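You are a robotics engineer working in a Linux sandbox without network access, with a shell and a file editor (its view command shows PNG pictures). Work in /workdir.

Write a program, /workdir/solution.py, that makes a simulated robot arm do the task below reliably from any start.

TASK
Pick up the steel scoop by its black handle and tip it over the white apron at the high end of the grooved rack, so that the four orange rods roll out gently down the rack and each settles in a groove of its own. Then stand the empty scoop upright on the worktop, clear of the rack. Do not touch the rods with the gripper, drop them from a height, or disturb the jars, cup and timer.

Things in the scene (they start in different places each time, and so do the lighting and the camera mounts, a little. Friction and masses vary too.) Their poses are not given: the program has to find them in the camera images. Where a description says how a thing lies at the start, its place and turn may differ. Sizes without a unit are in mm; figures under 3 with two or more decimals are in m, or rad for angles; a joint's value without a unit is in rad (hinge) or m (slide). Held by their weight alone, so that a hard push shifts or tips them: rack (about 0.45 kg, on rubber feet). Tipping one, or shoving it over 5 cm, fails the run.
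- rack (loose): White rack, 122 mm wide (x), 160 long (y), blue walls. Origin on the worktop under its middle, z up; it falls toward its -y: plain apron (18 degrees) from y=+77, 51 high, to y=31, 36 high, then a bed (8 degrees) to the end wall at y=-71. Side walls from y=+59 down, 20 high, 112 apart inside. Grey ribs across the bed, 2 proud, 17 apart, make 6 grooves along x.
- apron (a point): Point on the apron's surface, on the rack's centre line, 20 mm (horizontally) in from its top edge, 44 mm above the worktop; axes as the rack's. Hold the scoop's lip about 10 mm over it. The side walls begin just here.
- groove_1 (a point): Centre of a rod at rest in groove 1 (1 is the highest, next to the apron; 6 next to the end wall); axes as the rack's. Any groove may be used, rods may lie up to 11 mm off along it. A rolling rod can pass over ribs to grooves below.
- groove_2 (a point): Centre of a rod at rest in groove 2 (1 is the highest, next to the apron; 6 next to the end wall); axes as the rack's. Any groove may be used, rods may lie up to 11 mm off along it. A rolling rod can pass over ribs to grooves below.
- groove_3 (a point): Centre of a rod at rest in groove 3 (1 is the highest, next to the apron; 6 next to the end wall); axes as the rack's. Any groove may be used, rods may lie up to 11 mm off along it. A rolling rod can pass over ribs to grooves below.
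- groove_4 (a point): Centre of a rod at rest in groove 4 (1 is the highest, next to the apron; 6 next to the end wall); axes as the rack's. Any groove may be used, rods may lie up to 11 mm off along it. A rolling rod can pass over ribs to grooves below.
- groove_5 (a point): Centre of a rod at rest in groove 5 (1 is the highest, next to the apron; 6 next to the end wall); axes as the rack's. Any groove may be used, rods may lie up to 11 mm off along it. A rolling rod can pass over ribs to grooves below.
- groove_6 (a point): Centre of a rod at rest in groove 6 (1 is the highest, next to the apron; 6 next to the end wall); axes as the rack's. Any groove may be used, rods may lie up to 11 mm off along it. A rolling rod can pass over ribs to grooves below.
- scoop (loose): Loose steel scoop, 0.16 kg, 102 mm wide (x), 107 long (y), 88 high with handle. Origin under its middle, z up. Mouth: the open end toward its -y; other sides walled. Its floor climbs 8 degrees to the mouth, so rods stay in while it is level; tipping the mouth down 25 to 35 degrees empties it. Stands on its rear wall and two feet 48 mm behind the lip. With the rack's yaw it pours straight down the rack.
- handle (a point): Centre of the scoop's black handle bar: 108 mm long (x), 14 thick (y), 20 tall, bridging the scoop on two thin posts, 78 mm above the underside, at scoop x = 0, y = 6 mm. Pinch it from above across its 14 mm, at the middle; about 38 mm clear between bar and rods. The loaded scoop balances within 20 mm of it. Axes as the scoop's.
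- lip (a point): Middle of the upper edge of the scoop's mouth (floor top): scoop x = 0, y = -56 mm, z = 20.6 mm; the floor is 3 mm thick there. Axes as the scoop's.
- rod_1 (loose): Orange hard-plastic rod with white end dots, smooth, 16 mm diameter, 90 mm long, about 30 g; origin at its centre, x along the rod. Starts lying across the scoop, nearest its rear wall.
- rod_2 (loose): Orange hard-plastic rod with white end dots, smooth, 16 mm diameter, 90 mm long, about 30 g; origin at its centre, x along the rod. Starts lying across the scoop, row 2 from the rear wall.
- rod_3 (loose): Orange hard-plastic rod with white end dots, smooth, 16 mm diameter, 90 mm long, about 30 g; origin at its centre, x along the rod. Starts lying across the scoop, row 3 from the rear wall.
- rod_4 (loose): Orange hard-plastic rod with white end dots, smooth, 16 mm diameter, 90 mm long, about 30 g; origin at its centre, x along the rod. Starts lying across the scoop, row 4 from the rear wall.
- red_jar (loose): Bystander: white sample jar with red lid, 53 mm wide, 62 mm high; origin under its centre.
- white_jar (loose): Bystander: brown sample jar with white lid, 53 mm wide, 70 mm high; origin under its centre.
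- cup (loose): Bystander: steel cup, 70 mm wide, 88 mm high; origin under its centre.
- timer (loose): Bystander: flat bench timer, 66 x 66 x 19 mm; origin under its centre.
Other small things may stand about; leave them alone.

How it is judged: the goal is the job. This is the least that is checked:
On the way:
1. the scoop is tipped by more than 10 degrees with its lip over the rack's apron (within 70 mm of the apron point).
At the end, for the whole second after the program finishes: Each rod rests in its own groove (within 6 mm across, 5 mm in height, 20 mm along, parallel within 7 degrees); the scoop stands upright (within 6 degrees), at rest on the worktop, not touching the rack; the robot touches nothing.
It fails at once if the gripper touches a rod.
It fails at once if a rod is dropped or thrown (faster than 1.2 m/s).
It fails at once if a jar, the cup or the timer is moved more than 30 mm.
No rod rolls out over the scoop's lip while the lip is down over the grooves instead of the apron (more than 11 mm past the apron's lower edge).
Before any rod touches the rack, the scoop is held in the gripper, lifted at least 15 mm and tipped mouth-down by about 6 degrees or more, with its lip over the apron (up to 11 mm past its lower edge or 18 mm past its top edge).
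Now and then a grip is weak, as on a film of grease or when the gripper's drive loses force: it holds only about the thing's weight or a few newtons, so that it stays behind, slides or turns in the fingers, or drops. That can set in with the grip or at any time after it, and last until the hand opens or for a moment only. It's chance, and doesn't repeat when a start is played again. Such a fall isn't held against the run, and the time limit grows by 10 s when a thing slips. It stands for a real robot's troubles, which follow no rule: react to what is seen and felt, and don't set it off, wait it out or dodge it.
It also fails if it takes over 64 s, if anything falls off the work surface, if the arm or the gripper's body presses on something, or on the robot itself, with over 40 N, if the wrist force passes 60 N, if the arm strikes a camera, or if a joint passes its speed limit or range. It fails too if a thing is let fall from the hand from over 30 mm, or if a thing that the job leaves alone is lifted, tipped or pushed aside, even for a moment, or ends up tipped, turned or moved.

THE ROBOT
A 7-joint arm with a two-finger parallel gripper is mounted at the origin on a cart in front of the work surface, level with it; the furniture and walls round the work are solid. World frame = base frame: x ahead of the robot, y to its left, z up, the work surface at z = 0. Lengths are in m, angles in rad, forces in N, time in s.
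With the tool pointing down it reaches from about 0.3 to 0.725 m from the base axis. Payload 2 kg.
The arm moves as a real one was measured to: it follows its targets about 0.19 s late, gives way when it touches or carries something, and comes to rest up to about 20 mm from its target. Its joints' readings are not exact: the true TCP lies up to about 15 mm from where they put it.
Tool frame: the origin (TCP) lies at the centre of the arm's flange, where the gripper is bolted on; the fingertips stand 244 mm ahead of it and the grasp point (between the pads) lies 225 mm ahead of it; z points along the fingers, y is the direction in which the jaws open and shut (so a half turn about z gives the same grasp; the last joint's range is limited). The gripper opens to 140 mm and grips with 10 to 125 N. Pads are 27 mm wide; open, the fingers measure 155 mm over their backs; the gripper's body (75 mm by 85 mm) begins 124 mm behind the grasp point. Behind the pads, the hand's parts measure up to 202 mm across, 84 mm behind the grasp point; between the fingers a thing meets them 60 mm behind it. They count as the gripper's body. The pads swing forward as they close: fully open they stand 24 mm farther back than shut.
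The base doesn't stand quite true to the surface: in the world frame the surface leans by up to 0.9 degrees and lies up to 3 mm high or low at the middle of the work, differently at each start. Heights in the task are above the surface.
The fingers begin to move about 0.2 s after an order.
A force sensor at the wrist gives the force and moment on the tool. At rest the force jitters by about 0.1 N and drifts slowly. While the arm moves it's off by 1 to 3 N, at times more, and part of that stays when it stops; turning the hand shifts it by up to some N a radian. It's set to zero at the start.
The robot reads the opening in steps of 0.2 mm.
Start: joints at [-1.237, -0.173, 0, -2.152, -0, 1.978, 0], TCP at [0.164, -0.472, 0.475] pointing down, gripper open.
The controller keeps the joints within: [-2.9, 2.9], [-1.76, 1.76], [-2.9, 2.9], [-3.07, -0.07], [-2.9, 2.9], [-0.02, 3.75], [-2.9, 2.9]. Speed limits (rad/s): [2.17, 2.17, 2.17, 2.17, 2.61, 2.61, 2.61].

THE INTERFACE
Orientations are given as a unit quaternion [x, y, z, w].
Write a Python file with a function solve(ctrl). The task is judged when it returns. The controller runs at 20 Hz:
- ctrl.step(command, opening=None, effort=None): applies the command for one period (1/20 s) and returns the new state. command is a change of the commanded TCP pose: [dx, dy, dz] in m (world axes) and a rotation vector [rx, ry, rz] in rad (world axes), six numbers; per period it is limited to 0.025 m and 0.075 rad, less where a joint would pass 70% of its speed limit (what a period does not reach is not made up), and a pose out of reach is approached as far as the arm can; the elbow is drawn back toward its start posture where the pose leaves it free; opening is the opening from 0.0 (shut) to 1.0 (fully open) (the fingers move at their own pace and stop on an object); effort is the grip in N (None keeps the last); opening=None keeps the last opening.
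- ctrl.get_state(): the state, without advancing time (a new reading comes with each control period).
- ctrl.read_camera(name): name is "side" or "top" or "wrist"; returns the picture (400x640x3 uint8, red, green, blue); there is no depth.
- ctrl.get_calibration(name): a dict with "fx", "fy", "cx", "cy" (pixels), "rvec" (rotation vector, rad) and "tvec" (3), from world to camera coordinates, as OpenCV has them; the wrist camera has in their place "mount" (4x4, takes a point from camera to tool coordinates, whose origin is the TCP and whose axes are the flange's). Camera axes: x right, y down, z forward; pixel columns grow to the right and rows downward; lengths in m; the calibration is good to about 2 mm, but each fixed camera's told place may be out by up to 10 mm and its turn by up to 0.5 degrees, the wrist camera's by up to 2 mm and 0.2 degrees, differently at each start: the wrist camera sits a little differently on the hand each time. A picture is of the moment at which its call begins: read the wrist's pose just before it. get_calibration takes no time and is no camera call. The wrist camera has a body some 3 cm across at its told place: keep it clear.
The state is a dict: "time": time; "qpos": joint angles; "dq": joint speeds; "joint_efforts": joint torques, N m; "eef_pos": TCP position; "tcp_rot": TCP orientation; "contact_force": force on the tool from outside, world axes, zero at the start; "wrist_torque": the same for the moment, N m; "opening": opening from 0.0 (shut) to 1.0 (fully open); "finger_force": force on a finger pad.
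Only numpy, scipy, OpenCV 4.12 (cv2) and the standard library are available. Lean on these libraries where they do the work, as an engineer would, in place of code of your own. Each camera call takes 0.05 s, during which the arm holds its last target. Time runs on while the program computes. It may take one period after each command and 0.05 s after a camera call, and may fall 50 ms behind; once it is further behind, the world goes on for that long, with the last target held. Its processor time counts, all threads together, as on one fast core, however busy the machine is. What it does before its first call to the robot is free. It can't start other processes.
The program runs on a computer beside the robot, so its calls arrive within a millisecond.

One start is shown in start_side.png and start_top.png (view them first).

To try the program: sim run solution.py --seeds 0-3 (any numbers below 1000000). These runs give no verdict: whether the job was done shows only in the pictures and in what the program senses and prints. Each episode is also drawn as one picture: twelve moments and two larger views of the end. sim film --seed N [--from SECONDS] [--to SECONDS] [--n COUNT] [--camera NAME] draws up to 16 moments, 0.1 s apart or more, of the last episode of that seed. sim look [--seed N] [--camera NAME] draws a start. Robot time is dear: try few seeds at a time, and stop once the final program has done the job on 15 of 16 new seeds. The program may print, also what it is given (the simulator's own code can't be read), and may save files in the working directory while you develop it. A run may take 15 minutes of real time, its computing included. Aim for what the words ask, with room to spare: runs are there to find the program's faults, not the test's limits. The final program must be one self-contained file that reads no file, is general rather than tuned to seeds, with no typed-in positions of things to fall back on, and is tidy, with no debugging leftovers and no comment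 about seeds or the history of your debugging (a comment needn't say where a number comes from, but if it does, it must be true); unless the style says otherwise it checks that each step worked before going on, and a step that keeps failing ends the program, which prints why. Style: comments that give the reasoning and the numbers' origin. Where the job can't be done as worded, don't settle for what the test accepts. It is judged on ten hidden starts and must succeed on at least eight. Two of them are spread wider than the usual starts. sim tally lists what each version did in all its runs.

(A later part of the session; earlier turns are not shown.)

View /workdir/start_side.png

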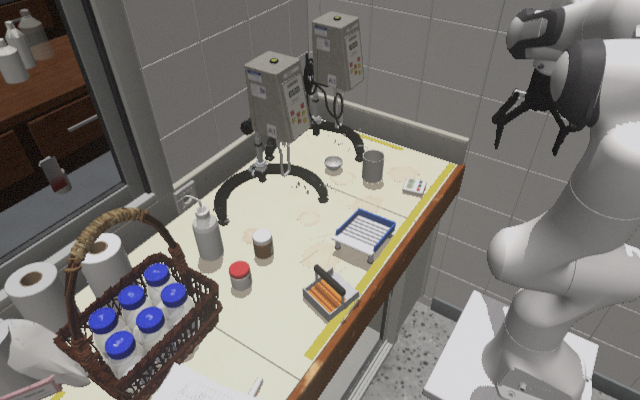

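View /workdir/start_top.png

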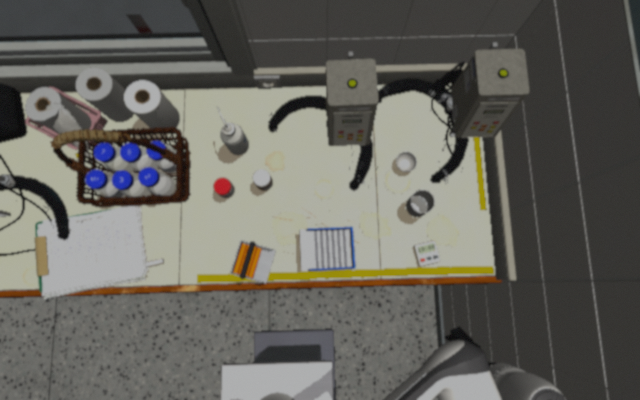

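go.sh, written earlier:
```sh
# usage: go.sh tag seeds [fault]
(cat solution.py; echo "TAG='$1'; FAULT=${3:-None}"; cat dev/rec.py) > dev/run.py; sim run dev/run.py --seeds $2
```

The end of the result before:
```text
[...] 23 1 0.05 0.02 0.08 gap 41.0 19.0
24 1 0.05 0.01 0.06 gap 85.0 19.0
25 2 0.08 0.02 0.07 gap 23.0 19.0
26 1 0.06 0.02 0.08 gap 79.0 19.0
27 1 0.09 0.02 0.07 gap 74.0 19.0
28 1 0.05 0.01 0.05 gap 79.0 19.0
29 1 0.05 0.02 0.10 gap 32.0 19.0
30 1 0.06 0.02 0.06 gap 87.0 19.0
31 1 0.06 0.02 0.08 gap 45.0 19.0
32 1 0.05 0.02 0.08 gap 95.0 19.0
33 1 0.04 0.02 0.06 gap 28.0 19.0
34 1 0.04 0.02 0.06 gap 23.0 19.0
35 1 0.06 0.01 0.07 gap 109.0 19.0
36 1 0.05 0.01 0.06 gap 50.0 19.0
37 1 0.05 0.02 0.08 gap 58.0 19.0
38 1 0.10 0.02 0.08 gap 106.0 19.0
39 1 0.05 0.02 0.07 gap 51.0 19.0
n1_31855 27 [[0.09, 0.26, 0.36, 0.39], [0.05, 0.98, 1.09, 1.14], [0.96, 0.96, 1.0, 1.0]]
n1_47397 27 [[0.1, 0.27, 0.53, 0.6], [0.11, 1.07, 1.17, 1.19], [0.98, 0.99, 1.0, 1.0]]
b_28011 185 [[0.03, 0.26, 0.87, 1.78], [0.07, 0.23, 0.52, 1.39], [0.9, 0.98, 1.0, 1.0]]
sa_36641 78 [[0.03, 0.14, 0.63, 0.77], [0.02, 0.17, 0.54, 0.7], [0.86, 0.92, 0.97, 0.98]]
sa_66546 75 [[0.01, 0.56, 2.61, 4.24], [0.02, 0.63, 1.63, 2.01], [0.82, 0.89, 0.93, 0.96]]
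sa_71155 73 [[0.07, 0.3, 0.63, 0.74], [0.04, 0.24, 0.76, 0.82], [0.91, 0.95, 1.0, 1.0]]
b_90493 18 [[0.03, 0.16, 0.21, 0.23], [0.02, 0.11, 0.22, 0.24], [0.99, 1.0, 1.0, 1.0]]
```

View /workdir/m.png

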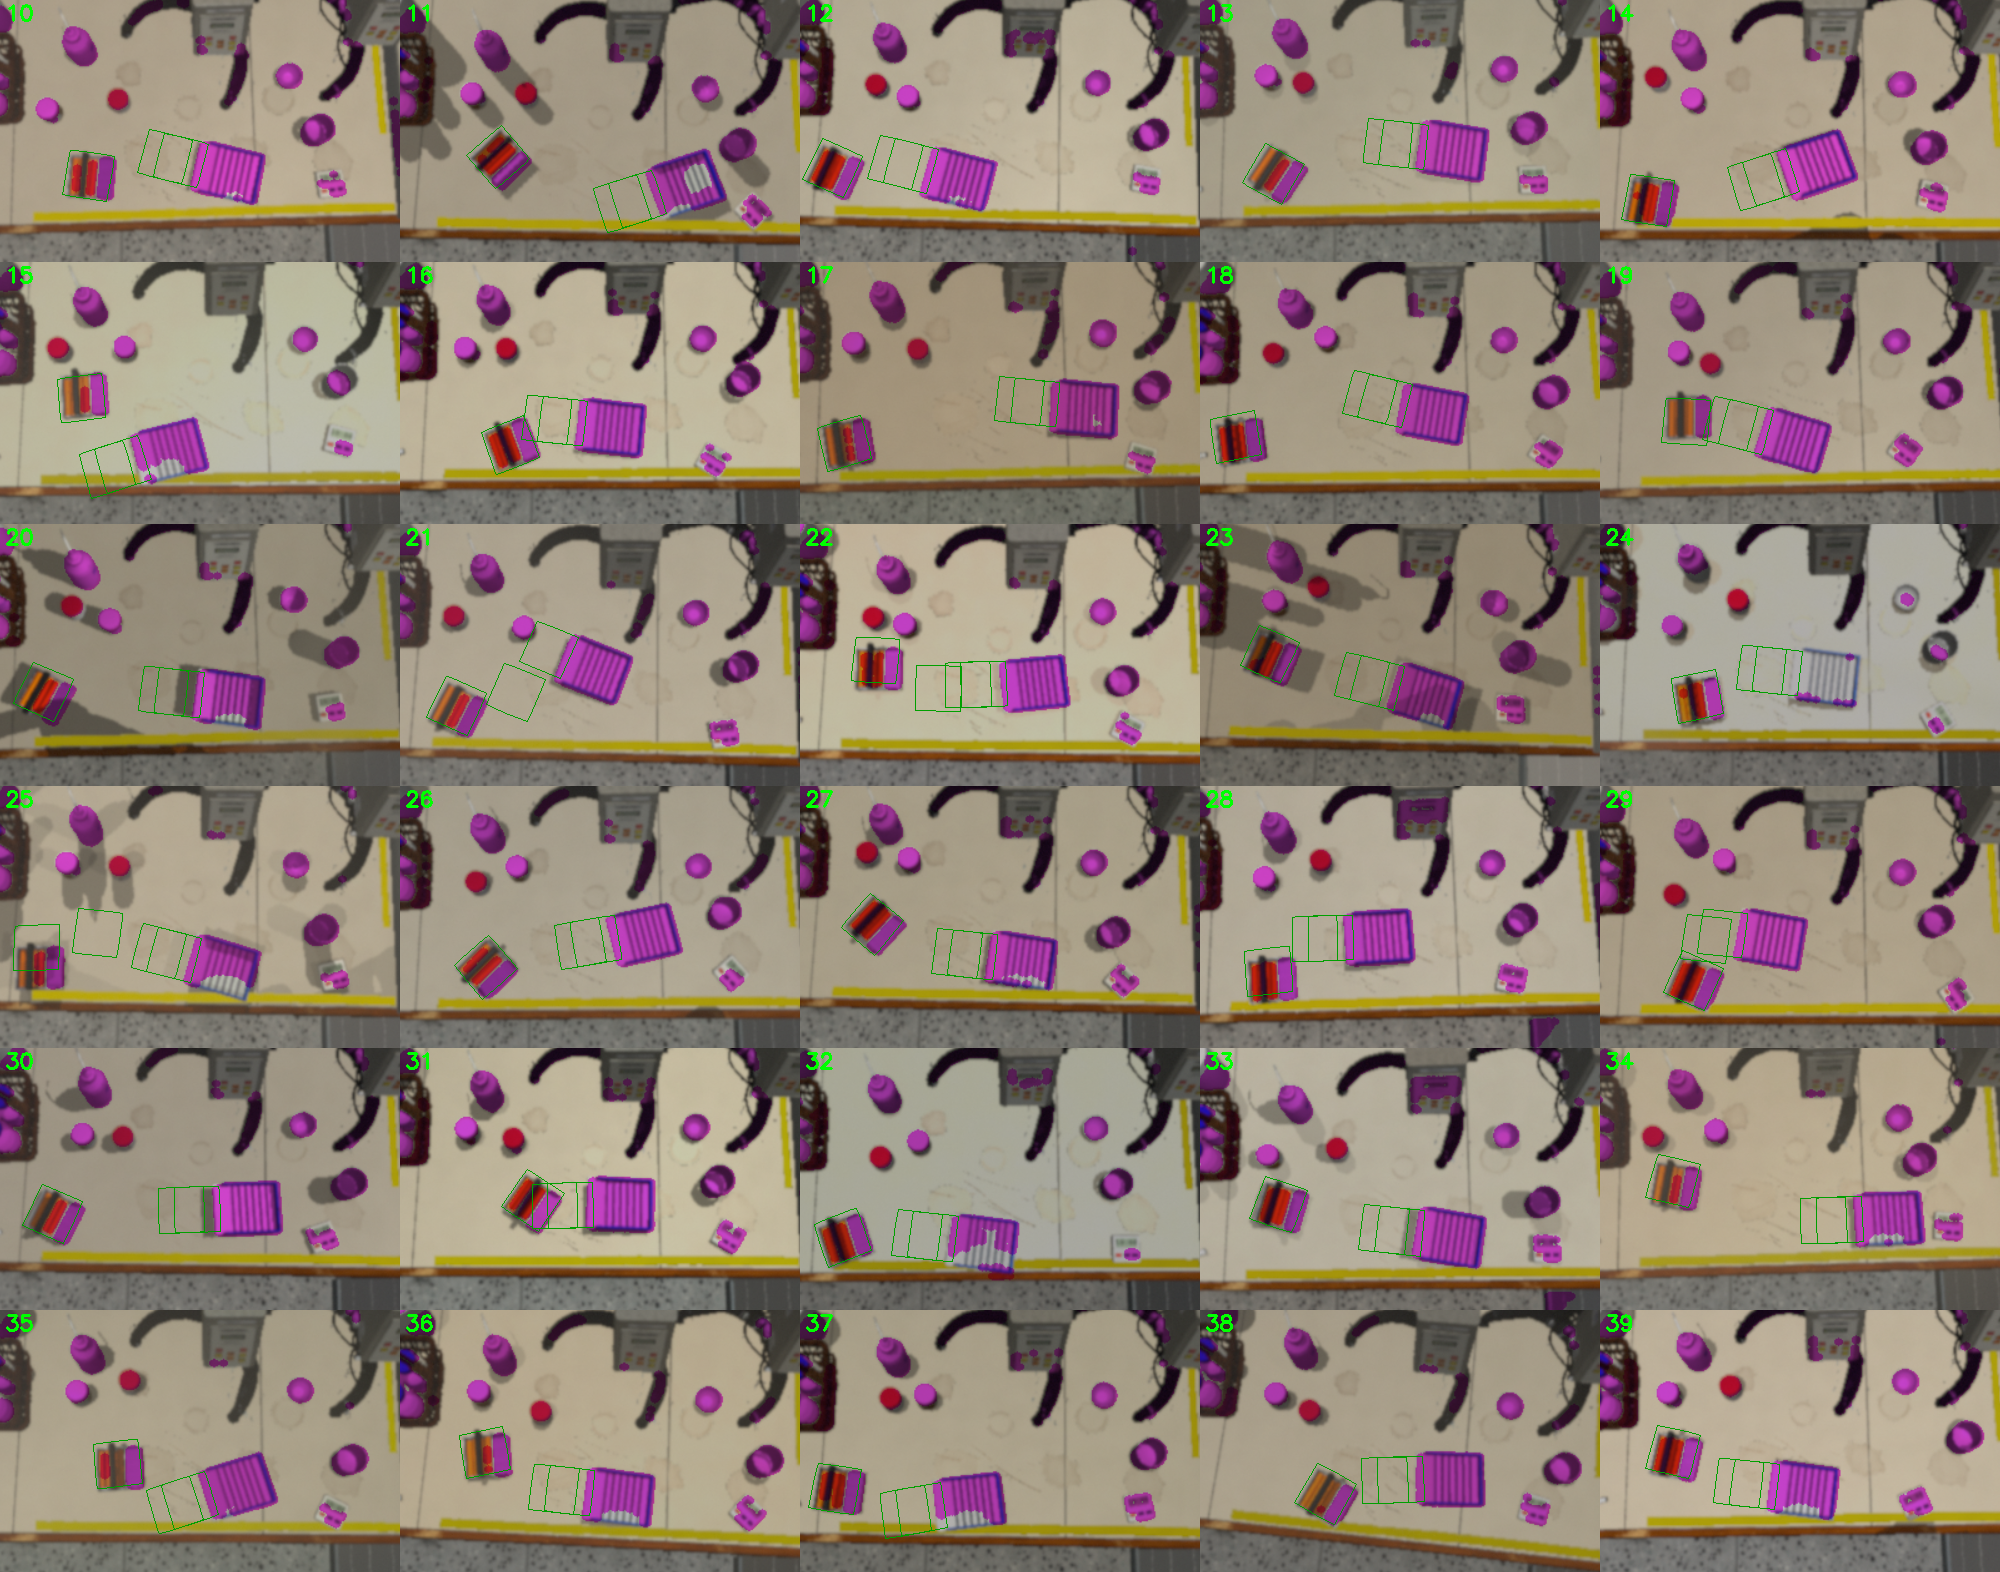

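```bash
cd /workdir; sed -i "s/^    finally:/    finally:\n        if job.worktop: print('entry',six(inv(job.rack)@job.over(job.entry,0)@LIP)[:2],'min gap',min([cv2.remap(job.worktop.distance,job.worktop.cells(footprints(spot_of(job.rack@frame(t[1][:3]*MM,t[1][3:]*DEG)@inv(LIP)))),None,1).min() for t in r.tr[::3]]+[999]))/" dev/rec.py; bash dev/go.sh c 21; bash dev/go.sh c 13
```

```text
seed 21: ran (35.98 s, 1.23 s of it while the program computed)
  peaks (forces smoothed over 0.04 s; joint_speed as a share of its limit): {'wrist_N': 4.0, 'joint_speed': 0.39}
  printed:
     28.4 s: poured; rods lie in grooves []
     34.3 s: giving up: the scoop is empty and parked, but only grooves [] hold a rod
    entry [-122.1   95.1] min gap 0.0
    saved c_71155 inspect_scoop@3.6 grip@6.0 pour@9.5 carry_to@9.5 aim@12.0 back_off@25.0 put_back@28.4 carry_to@28.4 let_go@32.0 inspect_scoop@33.0
    min fit rack 0.69 scoop 0.92
seed 21 drawn, picture: /workdir/pics/film_11_21.png
1 run
seed 13: ran (33.65 s, 1.3 s of it while the program computed)
  peaks (forces smoothed over 0.04 s; joint_speed as a share of its limit): {'wrist_N': 3.48, 'joint_speed': 0.43}
  printed:
     24.5 s: poured; rods lie in grooves [3, 4, 5, 6]
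     31.9 s: done: rods in grooves [3, 4, 5, 6], the scoop upright and clear of the rack
    entry [-0.  96.2] min gap 87.16148
    saved c_28011 inspect_scoop@3.0 grip@5.9 pour@9.9 carry_to@9.9 aim@13.7 back_off@22.6 put_back@24.5 carry_to@24.5 let_go@29.7 inspect_scoop@30.7
    min fit rack 0.87 scoop 0.95
seed 13 drawn, picture: /workdir/pics/film_12_13.png
1 run
```

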